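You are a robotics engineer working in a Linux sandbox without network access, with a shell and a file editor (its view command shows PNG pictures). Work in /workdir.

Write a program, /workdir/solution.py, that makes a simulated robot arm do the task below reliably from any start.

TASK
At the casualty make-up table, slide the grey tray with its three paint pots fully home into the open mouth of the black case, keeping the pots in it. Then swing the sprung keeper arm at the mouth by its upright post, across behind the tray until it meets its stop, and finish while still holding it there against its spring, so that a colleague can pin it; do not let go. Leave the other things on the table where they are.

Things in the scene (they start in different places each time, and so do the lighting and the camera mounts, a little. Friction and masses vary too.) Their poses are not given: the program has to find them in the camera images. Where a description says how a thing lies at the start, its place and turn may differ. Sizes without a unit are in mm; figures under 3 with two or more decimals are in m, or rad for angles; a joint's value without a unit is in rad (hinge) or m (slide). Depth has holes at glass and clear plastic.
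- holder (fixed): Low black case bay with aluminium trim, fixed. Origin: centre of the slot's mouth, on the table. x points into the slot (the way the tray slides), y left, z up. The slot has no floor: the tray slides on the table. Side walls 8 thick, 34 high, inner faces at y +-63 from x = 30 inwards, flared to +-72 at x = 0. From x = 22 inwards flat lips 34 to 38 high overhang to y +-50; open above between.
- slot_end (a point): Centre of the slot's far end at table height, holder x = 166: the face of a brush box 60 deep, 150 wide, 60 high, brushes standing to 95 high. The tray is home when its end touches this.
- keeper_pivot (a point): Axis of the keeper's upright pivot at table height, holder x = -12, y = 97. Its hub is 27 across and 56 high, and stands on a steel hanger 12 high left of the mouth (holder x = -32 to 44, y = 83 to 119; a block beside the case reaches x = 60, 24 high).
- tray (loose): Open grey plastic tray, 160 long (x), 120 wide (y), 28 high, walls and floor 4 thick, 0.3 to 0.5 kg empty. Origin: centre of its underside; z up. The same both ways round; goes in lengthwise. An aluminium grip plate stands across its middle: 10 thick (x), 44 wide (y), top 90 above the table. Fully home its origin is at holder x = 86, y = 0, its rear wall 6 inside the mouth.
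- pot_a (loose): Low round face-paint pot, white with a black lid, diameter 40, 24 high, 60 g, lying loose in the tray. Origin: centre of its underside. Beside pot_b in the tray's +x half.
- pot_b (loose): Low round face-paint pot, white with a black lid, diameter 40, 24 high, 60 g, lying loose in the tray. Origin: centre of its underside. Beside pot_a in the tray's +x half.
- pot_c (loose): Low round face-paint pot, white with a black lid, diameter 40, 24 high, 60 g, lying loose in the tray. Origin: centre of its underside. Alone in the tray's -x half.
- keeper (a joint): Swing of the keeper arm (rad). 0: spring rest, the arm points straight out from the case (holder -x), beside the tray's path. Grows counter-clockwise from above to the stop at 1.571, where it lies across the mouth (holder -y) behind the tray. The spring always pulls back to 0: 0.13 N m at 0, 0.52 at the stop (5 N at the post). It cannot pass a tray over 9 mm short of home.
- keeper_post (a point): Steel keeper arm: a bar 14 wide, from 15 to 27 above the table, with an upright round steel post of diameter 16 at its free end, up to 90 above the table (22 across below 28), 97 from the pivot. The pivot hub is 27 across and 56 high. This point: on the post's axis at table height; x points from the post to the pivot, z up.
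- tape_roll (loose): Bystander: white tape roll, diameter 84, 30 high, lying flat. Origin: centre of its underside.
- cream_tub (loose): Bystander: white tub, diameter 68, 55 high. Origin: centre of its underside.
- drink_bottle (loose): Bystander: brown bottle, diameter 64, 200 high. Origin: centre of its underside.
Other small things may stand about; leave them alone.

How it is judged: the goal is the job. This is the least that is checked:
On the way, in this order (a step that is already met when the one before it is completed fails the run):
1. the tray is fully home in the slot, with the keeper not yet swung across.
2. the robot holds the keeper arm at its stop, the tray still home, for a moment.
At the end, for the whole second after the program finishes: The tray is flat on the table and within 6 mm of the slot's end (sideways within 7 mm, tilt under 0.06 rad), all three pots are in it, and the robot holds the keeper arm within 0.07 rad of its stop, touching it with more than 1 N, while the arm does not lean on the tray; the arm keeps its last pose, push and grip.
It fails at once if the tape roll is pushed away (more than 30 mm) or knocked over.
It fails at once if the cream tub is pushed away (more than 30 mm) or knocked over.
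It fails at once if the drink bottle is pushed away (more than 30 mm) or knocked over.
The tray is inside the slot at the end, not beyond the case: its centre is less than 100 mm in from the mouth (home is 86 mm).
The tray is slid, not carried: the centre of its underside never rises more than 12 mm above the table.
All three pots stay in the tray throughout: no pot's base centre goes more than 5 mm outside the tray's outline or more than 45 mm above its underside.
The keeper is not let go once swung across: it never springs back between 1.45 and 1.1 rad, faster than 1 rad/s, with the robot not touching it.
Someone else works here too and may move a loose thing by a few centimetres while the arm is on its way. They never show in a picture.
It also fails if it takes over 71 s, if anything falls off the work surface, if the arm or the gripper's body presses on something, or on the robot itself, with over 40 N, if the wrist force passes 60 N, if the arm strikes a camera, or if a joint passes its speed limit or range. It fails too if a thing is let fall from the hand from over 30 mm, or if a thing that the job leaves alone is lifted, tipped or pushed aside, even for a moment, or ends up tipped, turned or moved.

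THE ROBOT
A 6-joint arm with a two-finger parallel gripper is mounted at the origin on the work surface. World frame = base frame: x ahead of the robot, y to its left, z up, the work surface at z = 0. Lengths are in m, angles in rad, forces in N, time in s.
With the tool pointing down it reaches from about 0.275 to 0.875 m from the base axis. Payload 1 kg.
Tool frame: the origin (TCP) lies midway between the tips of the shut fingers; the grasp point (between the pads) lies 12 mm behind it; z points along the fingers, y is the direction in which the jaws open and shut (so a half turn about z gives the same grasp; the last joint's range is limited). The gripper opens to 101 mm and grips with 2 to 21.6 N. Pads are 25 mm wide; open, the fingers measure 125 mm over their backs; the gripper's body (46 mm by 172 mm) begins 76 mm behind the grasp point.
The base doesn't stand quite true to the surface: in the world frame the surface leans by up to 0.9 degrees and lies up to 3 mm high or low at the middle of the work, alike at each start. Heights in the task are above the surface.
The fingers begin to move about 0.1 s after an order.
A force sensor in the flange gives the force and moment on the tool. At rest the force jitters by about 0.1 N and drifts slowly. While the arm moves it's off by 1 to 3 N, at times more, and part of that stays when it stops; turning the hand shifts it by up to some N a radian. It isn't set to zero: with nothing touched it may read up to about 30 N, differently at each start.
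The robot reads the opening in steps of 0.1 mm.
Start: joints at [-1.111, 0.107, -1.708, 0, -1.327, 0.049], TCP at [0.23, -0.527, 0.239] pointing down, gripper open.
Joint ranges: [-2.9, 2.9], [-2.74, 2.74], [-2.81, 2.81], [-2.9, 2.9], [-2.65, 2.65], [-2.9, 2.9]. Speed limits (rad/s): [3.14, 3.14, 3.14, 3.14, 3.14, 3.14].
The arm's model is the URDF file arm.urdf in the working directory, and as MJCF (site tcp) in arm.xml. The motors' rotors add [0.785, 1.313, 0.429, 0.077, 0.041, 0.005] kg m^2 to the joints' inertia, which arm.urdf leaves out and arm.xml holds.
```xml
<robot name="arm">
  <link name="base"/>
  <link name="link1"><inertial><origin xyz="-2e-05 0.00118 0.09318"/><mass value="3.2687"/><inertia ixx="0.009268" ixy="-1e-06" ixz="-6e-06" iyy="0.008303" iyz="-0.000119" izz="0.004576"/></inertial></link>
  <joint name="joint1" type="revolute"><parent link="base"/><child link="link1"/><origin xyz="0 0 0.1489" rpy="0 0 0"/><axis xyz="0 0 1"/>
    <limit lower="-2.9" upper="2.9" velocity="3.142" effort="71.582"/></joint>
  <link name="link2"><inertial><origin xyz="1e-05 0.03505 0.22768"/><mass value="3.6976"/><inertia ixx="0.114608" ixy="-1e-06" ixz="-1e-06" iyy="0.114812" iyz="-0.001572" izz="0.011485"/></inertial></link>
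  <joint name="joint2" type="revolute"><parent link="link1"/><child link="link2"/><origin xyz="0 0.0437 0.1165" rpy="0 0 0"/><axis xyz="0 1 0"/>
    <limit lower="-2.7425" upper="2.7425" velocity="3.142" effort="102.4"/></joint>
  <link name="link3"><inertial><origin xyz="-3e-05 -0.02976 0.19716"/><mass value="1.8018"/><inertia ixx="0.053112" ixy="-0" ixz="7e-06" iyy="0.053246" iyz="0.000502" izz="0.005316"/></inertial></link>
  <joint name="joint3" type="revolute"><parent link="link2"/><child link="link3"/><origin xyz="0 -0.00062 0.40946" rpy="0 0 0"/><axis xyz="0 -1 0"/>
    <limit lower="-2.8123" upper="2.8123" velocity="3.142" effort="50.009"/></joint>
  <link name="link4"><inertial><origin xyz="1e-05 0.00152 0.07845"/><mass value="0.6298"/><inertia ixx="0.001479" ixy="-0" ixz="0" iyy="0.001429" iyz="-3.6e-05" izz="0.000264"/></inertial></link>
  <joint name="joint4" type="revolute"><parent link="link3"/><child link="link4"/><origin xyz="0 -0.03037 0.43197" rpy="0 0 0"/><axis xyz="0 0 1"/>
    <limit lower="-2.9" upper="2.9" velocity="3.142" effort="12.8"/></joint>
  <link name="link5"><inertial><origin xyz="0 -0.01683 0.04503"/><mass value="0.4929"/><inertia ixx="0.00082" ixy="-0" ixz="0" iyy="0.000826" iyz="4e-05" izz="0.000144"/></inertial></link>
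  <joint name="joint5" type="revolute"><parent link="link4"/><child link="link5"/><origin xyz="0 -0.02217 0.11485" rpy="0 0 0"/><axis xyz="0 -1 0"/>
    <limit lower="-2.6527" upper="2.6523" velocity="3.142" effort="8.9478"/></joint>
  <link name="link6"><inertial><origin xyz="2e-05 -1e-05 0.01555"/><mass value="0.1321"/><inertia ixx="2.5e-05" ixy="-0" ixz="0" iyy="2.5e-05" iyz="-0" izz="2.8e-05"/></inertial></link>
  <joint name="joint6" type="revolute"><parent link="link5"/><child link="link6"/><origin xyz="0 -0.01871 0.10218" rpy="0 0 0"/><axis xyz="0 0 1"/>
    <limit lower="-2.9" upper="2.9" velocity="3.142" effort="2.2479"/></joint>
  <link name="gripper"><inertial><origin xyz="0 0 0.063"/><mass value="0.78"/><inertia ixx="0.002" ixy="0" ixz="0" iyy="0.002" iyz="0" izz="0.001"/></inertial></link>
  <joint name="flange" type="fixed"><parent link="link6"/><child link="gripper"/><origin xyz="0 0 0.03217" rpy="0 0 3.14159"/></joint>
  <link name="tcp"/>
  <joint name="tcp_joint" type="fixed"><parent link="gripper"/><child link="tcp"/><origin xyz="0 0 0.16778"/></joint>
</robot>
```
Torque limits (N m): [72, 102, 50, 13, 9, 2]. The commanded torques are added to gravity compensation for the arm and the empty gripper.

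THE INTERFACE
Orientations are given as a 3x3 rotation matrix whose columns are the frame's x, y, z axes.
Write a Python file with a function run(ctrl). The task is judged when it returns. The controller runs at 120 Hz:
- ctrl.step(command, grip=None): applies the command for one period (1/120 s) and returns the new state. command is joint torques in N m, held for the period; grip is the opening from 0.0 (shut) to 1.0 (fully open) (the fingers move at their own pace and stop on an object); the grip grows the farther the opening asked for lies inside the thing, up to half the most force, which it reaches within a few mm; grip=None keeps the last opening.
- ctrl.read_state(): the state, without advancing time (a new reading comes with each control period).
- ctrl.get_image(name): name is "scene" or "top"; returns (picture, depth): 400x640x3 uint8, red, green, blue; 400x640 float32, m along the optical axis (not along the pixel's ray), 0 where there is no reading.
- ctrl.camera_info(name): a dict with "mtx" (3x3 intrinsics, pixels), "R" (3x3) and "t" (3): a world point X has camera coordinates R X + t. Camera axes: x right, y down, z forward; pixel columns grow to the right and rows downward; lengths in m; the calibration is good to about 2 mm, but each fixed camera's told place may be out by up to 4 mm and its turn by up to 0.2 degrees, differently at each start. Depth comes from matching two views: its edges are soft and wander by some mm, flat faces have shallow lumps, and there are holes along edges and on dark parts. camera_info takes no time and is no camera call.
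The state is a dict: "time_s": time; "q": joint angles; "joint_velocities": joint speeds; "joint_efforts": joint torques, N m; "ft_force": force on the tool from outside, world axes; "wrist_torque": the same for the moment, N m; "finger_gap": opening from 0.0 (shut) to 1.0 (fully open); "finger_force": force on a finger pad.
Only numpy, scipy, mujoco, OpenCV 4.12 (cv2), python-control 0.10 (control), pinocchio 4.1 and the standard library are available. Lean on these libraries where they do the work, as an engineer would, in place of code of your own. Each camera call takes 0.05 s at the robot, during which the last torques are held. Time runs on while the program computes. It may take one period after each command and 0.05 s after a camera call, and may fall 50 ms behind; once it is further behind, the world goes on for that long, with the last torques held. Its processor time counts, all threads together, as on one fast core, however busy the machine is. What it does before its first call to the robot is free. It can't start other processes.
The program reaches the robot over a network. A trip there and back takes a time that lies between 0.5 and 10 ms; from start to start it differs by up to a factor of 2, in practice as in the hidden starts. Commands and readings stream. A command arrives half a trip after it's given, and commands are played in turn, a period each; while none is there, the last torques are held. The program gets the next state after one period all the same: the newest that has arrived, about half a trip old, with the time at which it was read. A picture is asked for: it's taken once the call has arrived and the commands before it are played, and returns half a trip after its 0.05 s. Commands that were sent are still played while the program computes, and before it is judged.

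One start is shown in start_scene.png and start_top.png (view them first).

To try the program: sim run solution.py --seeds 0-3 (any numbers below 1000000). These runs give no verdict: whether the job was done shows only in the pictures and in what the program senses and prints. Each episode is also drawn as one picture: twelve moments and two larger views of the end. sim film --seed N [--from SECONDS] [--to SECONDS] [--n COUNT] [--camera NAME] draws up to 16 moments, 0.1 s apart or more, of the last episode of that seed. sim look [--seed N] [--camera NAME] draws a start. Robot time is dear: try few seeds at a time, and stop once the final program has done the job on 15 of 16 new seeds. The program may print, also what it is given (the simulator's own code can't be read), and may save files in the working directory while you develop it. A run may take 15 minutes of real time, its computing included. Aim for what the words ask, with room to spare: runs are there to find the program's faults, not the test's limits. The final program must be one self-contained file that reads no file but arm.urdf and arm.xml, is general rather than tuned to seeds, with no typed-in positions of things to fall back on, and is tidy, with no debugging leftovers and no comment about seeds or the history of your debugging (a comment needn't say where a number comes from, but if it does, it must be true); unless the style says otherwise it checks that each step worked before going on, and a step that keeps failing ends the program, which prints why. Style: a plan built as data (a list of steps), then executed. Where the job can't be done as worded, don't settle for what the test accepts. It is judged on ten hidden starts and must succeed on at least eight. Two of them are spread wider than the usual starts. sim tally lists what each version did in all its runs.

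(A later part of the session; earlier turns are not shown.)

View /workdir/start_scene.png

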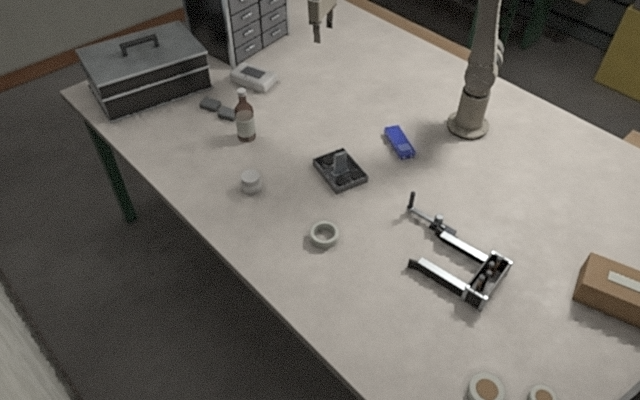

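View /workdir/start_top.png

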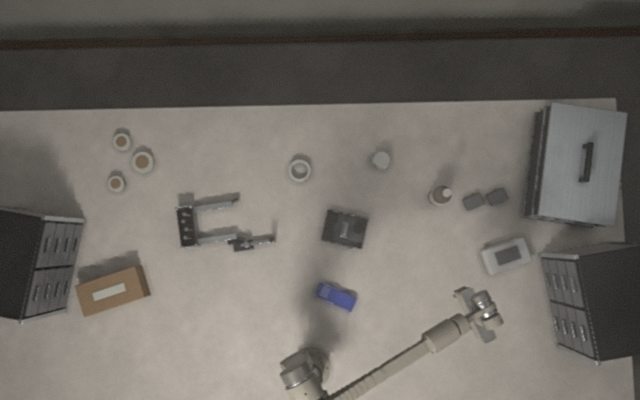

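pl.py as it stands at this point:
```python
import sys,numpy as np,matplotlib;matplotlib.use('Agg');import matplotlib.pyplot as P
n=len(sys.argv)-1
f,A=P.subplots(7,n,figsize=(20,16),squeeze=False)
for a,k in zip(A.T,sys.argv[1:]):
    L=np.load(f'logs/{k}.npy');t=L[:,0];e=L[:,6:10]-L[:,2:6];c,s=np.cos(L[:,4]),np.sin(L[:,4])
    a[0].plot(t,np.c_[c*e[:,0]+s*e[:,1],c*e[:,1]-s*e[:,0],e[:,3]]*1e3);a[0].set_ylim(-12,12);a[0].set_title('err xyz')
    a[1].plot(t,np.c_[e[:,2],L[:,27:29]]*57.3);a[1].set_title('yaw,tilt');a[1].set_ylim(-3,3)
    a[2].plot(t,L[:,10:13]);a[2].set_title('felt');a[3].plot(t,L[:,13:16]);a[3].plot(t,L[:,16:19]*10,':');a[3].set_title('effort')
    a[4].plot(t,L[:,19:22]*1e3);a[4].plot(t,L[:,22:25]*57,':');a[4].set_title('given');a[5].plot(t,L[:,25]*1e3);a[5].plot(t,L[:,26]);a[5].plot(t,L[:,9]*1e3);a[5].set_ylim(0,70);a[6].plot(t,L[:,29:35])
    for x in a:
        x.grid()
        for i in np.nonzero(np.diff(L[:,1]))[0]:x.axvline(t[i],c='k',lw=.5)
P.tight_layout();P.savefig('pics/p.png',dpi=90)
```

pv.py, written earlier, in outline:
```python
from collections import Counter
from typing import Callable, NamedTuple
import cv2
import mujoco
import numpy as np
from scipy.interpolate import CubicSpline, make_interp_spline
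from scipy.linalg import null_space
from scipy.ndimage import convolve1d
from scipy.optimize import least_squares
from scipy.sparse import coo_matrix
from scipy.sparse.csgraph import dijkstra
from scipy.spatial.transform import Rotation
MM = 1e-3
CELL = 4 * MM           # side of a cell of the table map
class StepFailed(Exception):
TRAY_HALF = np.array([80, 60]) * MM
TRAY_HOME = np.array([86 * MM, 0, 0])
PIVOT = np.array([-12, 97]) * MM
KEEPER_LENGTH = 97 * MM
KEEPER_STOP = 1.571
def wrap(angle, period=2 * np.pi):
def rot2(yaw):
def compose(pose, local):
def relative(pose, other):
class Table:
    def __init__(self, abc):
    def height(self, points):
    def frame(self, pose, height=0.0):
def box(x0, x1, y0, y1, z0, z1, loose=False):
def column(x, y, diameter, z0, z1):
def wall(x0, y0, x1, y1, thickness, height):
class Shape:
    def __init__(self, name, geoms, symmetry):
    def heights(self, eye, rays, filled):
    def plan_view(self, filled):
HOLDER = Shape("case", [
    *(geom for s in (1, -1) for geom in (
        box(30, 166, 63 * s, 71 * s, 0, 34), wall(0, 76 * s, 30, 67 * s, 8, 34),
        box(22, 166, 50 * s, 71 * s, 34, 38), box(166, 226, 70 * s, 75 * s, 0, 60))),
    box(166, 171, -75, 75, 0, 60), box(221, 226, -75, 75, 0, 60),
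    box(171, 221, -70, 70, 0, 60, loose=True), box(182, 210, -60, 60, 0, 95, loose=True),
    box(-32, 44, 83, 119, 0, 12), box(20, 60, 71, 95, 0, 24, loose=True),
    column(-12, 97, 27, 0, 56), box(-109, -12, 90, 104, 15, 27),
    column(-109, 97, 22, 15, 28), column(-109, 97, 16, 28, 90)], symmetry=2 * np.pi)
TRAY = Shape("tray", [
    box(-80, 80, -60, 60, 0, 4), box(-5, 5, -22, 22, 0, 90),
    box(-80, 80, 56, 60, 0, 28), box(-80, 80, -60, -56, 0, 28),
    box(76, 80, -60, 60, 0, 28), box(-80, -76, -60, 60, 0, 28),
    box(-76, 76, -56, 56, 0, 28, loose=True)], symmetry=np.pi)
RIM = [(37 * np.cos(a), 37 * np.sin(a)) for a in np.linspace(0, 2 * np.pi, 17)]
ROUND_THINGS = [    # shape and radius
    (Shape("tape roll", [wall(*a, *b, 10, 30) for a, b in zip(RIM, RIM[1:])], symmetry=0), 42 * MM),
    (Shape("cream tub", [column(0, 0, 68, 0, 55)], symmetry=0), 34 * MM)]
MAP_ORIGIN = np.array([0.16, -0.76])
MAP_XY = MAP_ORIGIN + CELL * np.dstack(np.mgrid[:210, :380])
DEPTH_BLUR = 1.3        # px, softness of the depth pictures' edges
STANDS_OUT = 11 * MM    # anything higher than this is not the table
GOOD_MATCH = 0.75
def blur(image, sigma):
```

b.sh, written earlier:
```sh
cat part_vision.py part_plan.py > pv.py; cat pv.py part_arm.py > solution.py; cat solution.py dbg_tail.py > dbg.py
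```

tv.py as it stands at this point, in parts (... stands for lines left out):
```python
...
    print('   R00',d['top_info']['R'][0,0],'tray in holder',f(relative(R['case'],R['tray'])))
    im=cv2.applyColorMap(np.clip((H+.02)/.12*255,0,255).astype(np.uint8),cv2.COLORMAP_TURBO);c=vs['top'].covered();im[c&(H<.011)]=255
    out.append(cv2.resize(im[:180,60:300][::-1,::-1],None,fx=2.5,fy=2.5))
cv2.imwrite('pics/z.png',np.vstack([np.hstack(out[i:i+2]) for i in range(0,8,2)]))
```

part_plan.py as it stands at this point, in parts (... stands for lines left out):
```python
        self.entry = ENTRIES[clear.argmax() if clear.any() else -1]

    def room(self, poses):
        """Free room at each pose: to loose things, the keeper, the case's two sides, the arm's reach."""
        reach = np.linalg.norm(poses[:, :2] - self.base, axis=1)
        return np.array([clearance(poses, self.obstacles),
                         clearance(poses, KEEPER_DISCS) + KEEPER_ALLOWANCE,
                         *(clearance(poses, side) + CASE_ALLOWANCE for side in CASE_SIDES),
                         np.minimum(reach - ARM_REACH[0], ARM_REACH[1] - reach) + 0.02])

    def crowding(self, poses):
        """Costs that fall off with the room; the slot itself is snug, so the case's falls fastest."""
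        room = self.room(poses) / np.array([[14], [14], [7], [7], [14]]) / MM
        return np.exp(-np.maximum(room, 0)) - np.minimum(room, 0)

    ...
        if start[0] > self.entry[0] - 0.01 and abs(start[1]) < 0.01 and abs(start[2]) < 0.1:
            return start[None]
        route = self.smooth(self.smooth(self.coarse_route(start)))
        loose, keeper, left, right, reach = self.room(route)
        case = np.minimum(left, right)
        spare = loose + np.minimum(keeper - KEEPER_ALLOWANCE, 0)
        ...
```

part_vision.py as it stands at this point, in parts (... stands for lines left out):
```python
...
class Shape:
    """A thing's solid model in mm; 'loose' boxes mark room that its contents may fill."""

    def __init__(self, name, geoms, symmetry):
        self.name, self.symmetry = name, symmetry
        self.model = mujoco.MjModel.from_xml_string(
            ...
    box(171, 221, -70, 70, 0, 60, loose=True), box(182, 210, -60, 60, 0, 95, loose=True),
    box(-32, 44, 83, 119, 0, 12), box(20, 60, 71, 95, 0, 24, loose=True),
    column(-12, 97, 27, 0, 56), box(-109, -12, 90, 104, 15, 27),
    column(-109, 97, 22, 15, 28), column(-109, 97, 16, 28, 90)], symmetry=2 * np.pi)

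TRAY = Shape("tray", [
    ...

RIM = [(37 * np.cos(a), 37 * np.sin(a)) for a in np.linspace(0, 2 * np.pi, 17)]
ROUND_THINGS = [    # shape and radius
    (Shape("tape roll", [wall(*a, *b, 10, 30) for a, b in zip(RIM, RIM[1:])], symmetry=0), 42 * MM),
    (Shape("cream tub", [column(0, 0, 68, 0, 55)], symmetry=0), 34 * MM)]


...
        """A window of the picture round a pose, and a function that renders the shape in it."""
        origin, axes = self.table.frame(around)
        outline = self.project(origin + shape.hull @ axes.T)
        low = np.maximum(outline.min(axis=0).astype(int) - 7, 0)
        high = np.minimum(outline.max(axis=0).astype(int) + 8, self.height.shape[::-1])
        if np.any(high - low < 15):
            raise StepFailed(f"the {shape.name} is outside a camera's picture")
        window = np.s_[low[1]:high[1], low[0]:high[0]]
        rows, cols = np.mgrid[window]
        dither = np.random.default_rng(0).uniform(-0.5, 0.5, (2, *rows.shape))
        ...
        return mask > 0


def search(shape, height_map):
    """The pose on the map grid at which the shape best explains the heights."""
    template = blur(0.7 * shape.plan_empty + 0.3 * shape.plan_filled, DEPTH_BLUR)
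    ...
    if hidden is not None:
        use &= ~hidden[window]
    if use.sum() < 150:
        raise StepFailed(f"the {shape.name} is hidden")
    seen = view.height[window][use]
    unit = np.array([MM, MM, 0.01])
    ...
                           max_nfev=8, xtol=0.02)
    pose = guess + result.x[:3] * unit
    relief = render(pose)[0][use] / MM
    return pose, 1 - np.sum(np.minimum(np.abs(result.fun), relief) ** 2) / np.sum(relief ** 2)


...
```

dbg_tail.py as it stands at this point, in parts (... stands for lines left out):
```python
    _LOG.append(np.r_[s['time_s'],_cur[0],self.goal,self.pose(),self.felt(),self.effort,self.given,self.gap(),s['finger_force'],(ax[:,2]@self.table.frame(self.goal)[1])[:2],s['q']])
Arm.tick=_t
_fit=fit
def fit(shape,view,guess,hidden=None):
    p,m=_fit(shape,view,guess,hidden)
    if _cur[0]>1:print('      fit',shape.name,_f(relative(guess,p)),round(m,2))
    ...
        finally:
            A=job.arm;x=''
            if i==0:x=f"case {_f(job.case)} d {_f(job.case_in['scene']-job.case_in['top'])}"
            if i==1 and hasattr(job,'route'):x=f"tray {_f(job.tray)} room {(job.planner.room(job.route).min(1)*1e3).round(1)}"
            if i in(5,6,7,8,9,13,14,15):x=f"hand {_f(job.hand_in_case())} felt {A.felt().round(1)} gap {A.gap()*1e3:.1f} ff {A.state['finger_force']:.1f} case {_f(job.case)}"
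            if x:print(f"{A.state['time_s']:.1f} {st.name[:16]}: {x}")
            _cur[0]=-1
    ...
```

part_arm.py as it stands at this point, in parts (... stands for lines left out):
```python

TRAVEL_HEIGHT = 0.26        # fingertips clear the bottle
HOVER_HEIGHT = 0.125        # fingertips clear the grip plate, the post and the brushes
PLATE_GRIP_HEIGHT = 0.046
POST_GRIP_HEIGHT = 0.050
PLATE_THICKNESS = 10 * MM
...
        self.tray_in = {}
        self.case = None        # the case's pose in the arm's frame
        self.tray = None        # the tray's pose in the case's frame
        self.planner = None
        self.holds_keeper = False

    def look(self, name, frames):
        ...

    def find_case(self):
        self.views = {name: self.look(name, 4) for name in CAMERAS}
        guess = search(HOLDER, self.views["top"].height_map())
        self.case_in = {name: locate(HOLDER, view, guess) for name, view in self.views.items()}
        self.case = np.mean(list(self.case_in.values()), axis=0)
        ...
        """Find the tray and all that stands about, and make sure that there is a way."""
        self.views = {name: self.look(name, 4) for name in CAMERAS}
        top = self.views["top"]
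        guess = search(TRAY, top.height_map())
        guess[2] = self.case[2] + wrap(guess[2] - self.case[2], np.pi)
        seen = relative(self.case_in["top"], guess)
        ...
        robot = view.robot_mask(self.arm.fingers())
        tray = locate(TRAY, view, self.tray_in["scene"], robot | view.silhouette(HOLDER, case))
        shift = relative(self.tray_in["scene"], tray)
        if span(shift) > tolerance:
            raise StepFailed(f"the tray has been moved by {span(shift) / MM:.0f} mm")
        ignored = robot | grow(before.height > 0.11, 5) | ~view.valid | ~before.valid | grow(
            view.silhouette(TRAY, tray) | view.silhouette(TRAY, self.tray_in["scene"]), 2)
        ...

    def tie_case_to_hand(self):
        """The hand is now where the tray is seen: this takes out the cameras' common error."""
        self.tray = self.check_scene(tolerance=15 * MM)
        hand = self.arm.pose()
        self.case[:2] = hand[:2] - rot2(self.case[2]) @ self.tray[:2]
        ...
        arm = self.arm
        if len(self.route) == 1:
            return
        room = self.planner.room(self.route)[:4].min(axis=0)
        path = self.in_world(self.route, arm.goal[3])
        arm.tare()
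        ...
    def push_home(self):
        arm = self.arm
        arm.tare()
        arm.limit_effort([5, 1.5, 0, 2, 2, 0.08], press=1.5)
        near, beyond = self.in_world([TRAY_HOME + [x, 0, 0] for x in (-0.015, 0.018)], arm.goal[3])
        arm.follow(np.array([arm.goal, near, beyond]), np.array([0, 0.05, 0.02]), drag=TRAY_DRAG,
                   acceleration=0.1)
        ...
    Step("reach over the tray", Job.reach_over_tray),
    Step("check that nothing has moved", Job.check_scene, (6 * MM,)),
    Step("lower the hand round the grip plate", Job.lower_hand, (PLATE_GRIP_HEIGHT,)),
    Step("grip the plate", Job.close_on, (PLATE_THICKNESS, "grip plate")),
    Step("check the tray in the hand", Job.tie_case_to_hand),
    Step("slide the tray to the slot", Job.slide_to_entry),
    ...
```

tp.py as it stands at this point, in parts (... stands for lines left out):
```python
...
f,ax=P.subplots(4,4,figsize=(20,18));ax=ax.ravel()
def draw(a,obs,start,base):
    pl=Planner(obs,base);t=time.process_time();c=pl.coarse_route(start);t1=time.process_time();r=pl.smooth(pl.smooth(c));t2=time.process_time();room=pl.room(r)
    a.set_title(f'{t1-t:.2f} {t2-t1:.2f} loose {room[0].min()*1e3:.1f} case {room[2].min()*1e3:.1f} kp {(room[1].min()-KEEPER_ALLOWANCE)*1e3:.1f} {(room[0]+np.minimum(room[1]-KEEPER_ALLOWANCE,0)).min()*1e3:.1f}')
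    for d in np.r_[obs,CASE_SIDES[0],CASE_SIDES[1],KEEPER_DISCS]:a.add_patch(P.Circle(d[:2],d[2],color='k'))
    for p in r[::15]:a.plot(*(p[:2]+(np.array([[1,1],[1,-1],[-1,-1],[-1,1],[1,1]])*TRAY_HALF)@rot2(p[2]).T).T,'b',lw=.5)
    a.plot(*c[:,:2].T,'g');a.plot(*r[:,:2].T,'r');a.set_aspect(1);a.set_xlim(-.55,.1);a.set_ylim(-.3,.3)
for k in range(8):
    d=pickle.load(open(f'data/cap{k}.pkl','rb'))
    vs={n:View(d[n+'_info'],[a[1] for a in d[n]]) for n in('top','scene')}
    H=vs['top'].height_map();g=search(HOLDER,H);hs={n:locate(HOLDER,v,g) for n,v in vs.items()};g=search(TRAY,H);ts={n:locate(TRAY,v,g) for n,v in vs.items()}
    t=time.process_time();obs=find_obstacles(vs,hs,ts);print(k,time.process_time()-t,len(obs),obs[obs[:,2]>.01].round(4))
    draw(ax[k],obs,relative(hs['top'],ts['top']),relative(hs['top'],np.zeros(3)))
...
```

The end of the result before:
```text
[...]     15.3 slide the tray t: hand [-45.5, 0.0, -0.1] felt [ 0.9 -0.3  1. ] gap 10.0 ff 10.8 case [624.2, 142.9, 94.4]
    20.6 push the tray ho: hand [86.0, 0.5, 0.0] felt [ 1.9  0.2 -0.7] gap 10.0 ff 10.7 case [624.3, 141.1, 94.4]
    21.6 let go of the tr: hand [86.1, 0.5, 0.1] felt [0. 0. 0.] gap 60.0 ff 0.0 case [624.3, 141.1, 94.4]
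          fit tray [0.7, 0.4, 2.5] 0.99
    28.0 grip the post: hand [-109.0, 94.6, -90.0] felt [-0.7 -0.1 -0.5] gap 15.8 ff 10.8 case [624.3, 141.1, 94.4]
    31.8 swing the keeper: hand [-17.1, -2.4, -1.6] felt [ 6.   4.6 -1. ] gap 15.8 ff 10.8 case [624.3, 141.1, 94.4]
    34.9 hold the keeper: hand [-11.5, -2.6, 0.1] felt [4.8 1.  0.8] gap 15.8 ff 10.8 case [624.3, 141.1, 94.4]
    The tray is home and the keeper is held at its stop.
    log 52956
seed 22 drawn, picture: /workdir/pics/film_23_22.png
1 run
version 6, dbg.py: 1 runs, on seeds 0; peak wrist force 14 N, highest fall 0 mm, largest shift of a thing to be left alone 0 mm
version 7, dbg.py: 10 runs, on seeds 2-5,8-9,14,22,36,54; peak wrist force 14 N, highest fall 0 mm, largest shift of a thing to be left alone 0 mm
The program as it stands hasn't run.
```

```bash
cd /workdir; cat > fd.py <<'E'
import cv2,numpy as np,sys
o=[]
for f in sys.argv[1:]:
    im=cv2.imread(f);a=cv2.cvtColor(im[:225,:300],6);b=cv2.cvtColor(im[450:675,900:1200],6)
    x=cv2.resize(np.dstack([b,b,a])[30:190,50:250],None,fx=2.2,fy=2.2);cv2.putText(x,f[5:],(3,340),0,.5,(0,0,255));o.append(x)
while len(o)%4:o.append(o[0]*0)
cv2.imwrite('pics/z.png',np.vstack([np.hstack(o[i:i+4]) for i in range(0,len(o),4)]))
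E
python3 fd.py pics/film_13_0.png pics/film_17_*.png pics/film_1[89]_* pics/film_2[0-3]_*; python3 pl.py 91870 99644
```

View /workdir/pics/z.png

View /workdir/pics/p.png

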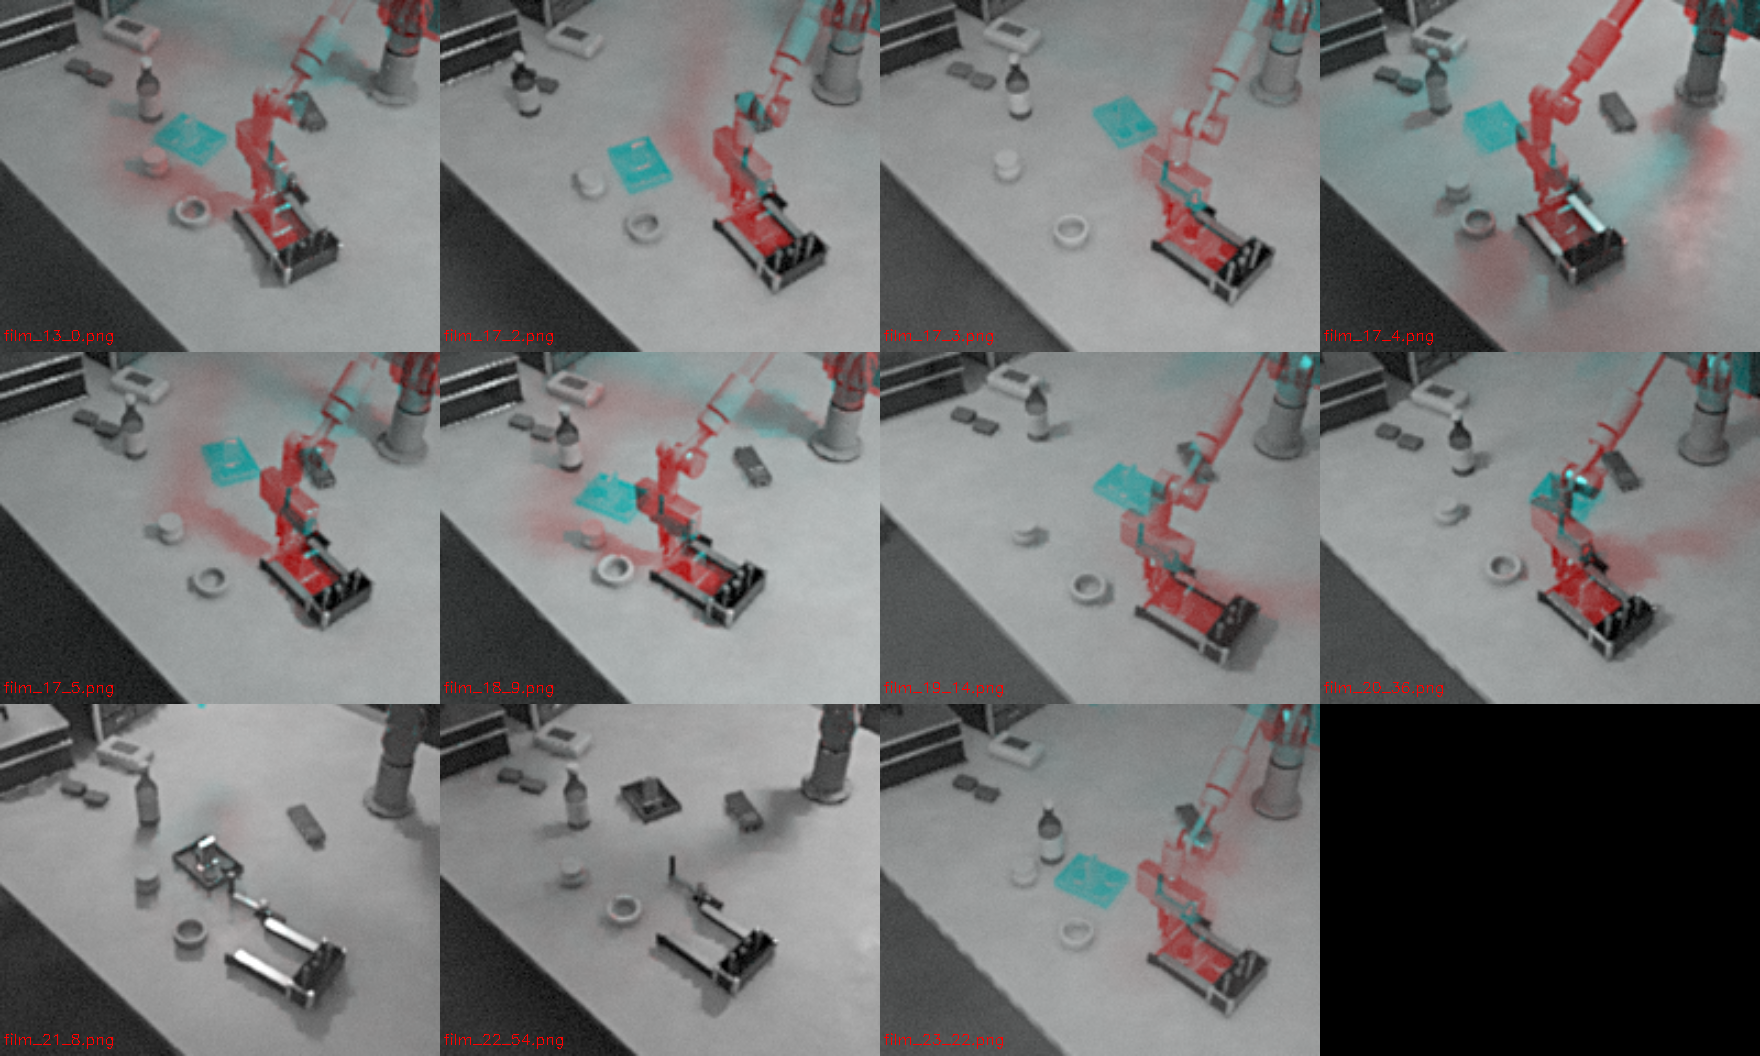

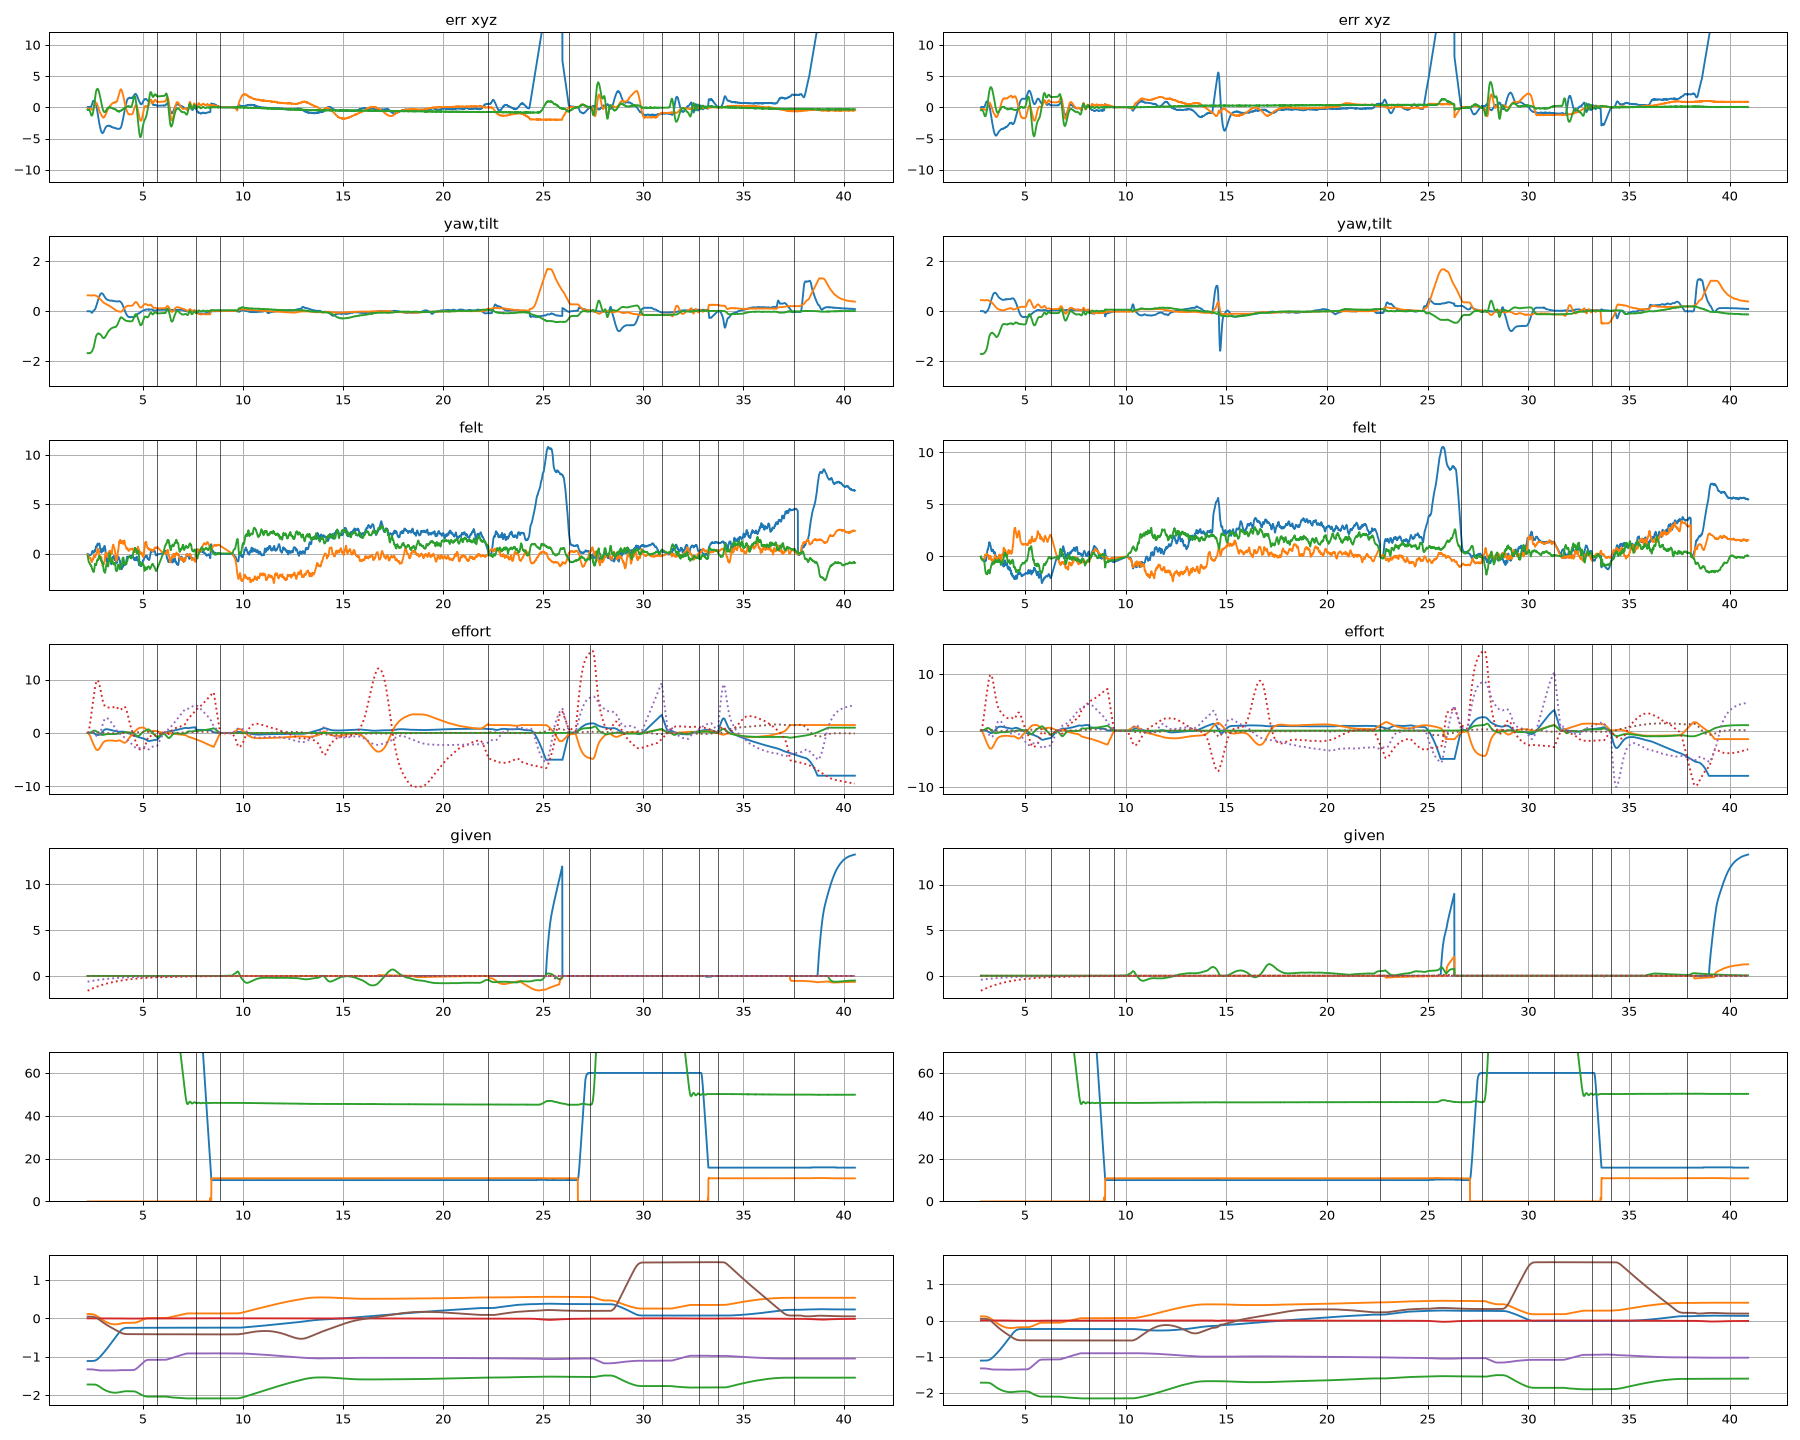

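```bash
cd /workdir; python3 - <<'E'
def rep(s,a,b):
    assert a in s,a
    return s.replace(a,b)
s=open('part_plan.py').read()
s=rep(s,'''        """Free room at each pose: to loose things, the keeper, the case's two sides, the arm's reach."""
''','''        """Free room at each pose, in rows: loose things, the keeper beside the tray, the keeper at
        the tray's nose (which would catch on it), the case's two sides, the arm's reach."""
        nose = poses + TRAY_HALF[0] * np.c_[np.cos(poses[:, 2]), np.sin(poses[:, 2]), np.zeros(len(poses))]
''')
s=rep(s,"+ KEEPER_ALLOWANCE,\n","+ KEEPER_ALLOWANCE,\n                         clearance(nose, KEEPER_DISCS, TRAY_HALF * [0, 1]),\n")
s=rep(s,"[[14], [14], [7], [7], [14]]","[[14], [14], [10], [7], [7], [14]]")
s=rep(s,"loose, keeper, left, right, reach","loose, keeper, _, left, right, reach")
open('part_plan.py','w').write(s)

s=open('part_vision.py').read()
a=s.index('def search(');b=s.index('def fit(shape')
s=s[:a]+'''def candidates(shape, height_map, count):
    """The few separate poses on the map grid at which the shape best explains the heights."""
    template = blur(0.7 * shape.plan_empty + 0.3 * shape.plan_filled, DEPTH_BLUR)
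    weight = grow(shape.plan_filled > MM, 2).astype(np.float32)
    rows, cols = np.nonzero(weight)
    middle = len(weight) // 2
    half = int(np.hypot(rows - middle, cols - middle).max())
    heights = height_map.clip(0, 0.07)
    yaws = np.arange(0, shape.symmetry, np.radians(6))
    costs = []
    for yaw in yaws:
        turn = cv2.getRotationMatrix2D((middle, middle), np.degrees(yaw), 1)
        turn[:, 2] += half - middle
        w, wt = (cv2.warpAffine(image, turn, (2 * half + 1,) * 2)
                 for image in (weight, weight * template))
        costs.append(cv2.filter2D(heights ** 2, -1, w) - 2 * cv2.filter2D(heights, -1, wt))
    cost, best_yaw = np.min(costs, axis=0), yaws[np.argmin(costs, axis=0)]
    for _ in range(count):
        cell = np.unravel_index(cost.argmin(), cost.shape)
        yield np.r_[MAP_XY[cell], best_yaw[cell]]
        cost[np.linalg.norm(MAP_XY - MAP_XY[cell], axis=-1) < 0.05] = np.inf


def search(shape, view, hidden=None, count=1):
    """The pose anywhere on the table that fits a view from above best."""
    heights = view.height_map()
    if hidden is not None:
        heights[view.on_map(grow(hidden, 1), 0.0) > 0.5] = 0
    fits = [fit(shape, view, guess, hidden) for guess in candidates(shape, heights, count)]
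    return max(fits, key=lambda found: found[1])[0]


'''+s[b:]
s=rep(s,'''        raise StepFailed(f"the {shape.name} is hidden")''',"        return guess, 0.0")
s=rep(s,"/ np.sum(relief ** 2)","/ max(np.sum(relief ** 2), 1)")
s=rep(s,'''        low = np.maximum(outline.min(axis=0).astype(int) - 7, 0)
        high = np.minimum(outline.max(axis=0).astype(int) + 8, self.height.shape[::-1])
        if np.any(high - low < 15):
            raise StepFailed(f"the {shape.name} is outside a camera's picture")
''','''        size = np.array(self.height.shape[::-1])
        low = np.clip(outline.min(axis=0).astype(int) - 7, 0, size - 8)
        high = np.clip(outline.max(axis=0).astype(int) + 8, 8, size)
''')
s=rep(s,"geoms, symmetry):","geoms, symmetry=2 * np.pi):");s=rep(s,"], symmetry=2 * np.pi)","])");s=s.replace(", symmetry=0)",")")
open('part_vision.py','w').write(s)

s=open('part_arm.py').read()
s=rep(s,"self.planner.room(self.route)[:4]","self.planner.room(self.route)[:-1]")
s=rep(s,'search(HOLDER, self.views["top"].height_map())','search(HOLDER, self.views["top"])')
s=rep(s,'search(TRAY, top.height_map())','search(TRAY, top, top.silhouette(HOLDER, self.case_in["top"]), count=3)')
s=rep(s,'''        if span(shift) > tolerance:
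            raise StepFailed(f"the tray has been moved by {span(shift) / MM:.0f} mm")''','''        if np.hypot(*shift[:2]) > tolerance or abs(shift[2]) > 0.12:
            raise StepFailed(f"the tray has been moved ({np.hypot(*shift[:2]) / MM:.0f} mm, {shift[2]:.2f} rad)")''')
s=rep(s,'''    Step("grip the plate"''','''    Step("check that the plate is between the jaws", Job.check_scene, (6 * MM,)),
    Step("grip the plate"''')
s=rep(s,"tolerance=15 * MM","tolerance=12 * MM")
s=rep(s,"0.08], press=1.5)","0.08], press=2.5)");s=rep(s,"(-0.015, 0.018)","(-0.015, 0.016)")
s=rep(s,"PLATE_GRIP_HEIGHT = 0.046","PLATE_GRIP_HEIGHT = 0.048")
s=rep(s,"        self.planner = None\n","        self.planner = self.route = None\n")
open('part_arm.py','w').write(s)
E
sed -i "s/hasattr(job,'route')/job.route is not None/; s/(5,6,7,8,9,13,14,15)/(6,7,9,14,16)/" dbg_tail.py
sh b.sh
sed -i "s/search(HOLDER,H)/search(HOLDER,vs['top'])/; s/search(TRAY,H)/search(TRAY,vs['top'],count=3)/; s/room\[2\].min()/room[2].min()*1e3:.1f} {room[3:5].min()/" tp.py; OMP_NUM_THREADS=1 python3 tp.py >/dev/null
cat > ts.py <<'E'
import pickle,copy
from pv import *
# paste a tall disc right beside the tray in the raw depth; also list the rival candidates' scores
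for k in range(8):
    d=pickle.load(open(f'data/cap{k}.pkl','rb'));info=d['top_info'];dep=[a[1] for a in d['top']]
    v=View(info,dep);h=search(HOLDER,v);hid=v.silhouette(HOLDER,h)
    print(k,[round(fit(TRAY,v,g,hid)[1],2) for g in candidates(TRAY,v.height_map(),5)],[round(fit(HOLDER,v,g)[1],2) for g in candidates(HOLDER,v.height_map(),2)],end=' ')
    t=search(TRAY,v,hid,3);B=Shape('b',[column(0,0,64,0,120),column(0,0,28,0,200)])
    for off in((-.117,0,0),(0,.097,0),(0.03,-.097,0)):
        w,r=v.renderer(B,compose(t,np.array(off)));x=r(compose(t,np.array(off)))[0];dd=[a.copy() for a in dep]
        for a in dd:a[w]-=x*(a[w]>0)
        print((relative(t,search(TRAY,View(info,dd),hid,3))*[1e3,1e3,57]).round(1),end=' ')
    print()
E
python3 ts.py
```

View /workdir/pics/p.png

```text
0 [np.float64(0.96), np.float64(0.76), np.float64(0.79), np.float64(0.69), np.float64(0.52)] [np.float64(0.91), np.float64(0.62)] [ 0.3 -0.5  0.2] [ 0.7 -0.6  2.2] [ 0.2 -0.1  1.6] 
1 [np.float64(0.97), np.float64(0.68), np.float64(0.77), np.float64(0.75), np.float64(0.75)] [np.float64(0.93), np.float64(0.62)] [ 0.4 -1.   0.5] [-0.1  0.6 -0.9] [ 0.5 -0.9  0.3] 
2 [np.float64(0.95), np.float64(0.77), np.float64(0.72), np.float64(0.4), np.float64(0.79)] [np.float64(0.92), np.float64(0.6)] [-0.3 -0.3 -1.1] [ 0.1 -1.   0. ] [-0.3 -0.1 -0.2] 
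3 [np.float64(0.97), np.float64(0.79), np.float64(0.79), np.float64(0.81), np.float64(0.7)] [np.float64(0.93), np.float64(0.67)] [-0.4 -1.4 -0. ] [0.2 0.6 0.9] [-1.3 -1.2  3.4] 
4 [np.float64(0.98), np.float64(0.74), np.float64(0.8), np.float64(0.73), np.float64(0.73)] [np.float64(0.88), np.float64(0.59)] [ 0.1 -0.2 -1.4] [-0.1  0.  -0.7] [-0.2 -0.2 -0.1] 
5 [np.float64(0.96), np.float64(0.71), np.float64(0.72), np.float64(0.77), np.float64(0.74)] [np.float64(0.92), np.float64(0.38)] [-0.9 -0.4 -0.3] [-1.1 -0.8  1.5] [-1.2 -0.2 -0.3] 
6 [np.float64(0.96), np.float64(0.75), np.float64(0.73), np.float64(0.67), np.float64(0.73)] [np.float64(0.92), np.float64(0.71)] [-1.2  0.9 -1.3] [-0.7  1.5 -0.1] [-0.7  0.1  0. ] 
7 [np.float64(0.97), np.float64(0.75), np.float64(0.76), np.float64(0.75), np.float64(0.72)] [np.float64(0.92), np.float64(0.56)] [-0.9 -0.2 -0.6] [-0.3  1.  -0. ] [-0.2  0.6  1.8]
```

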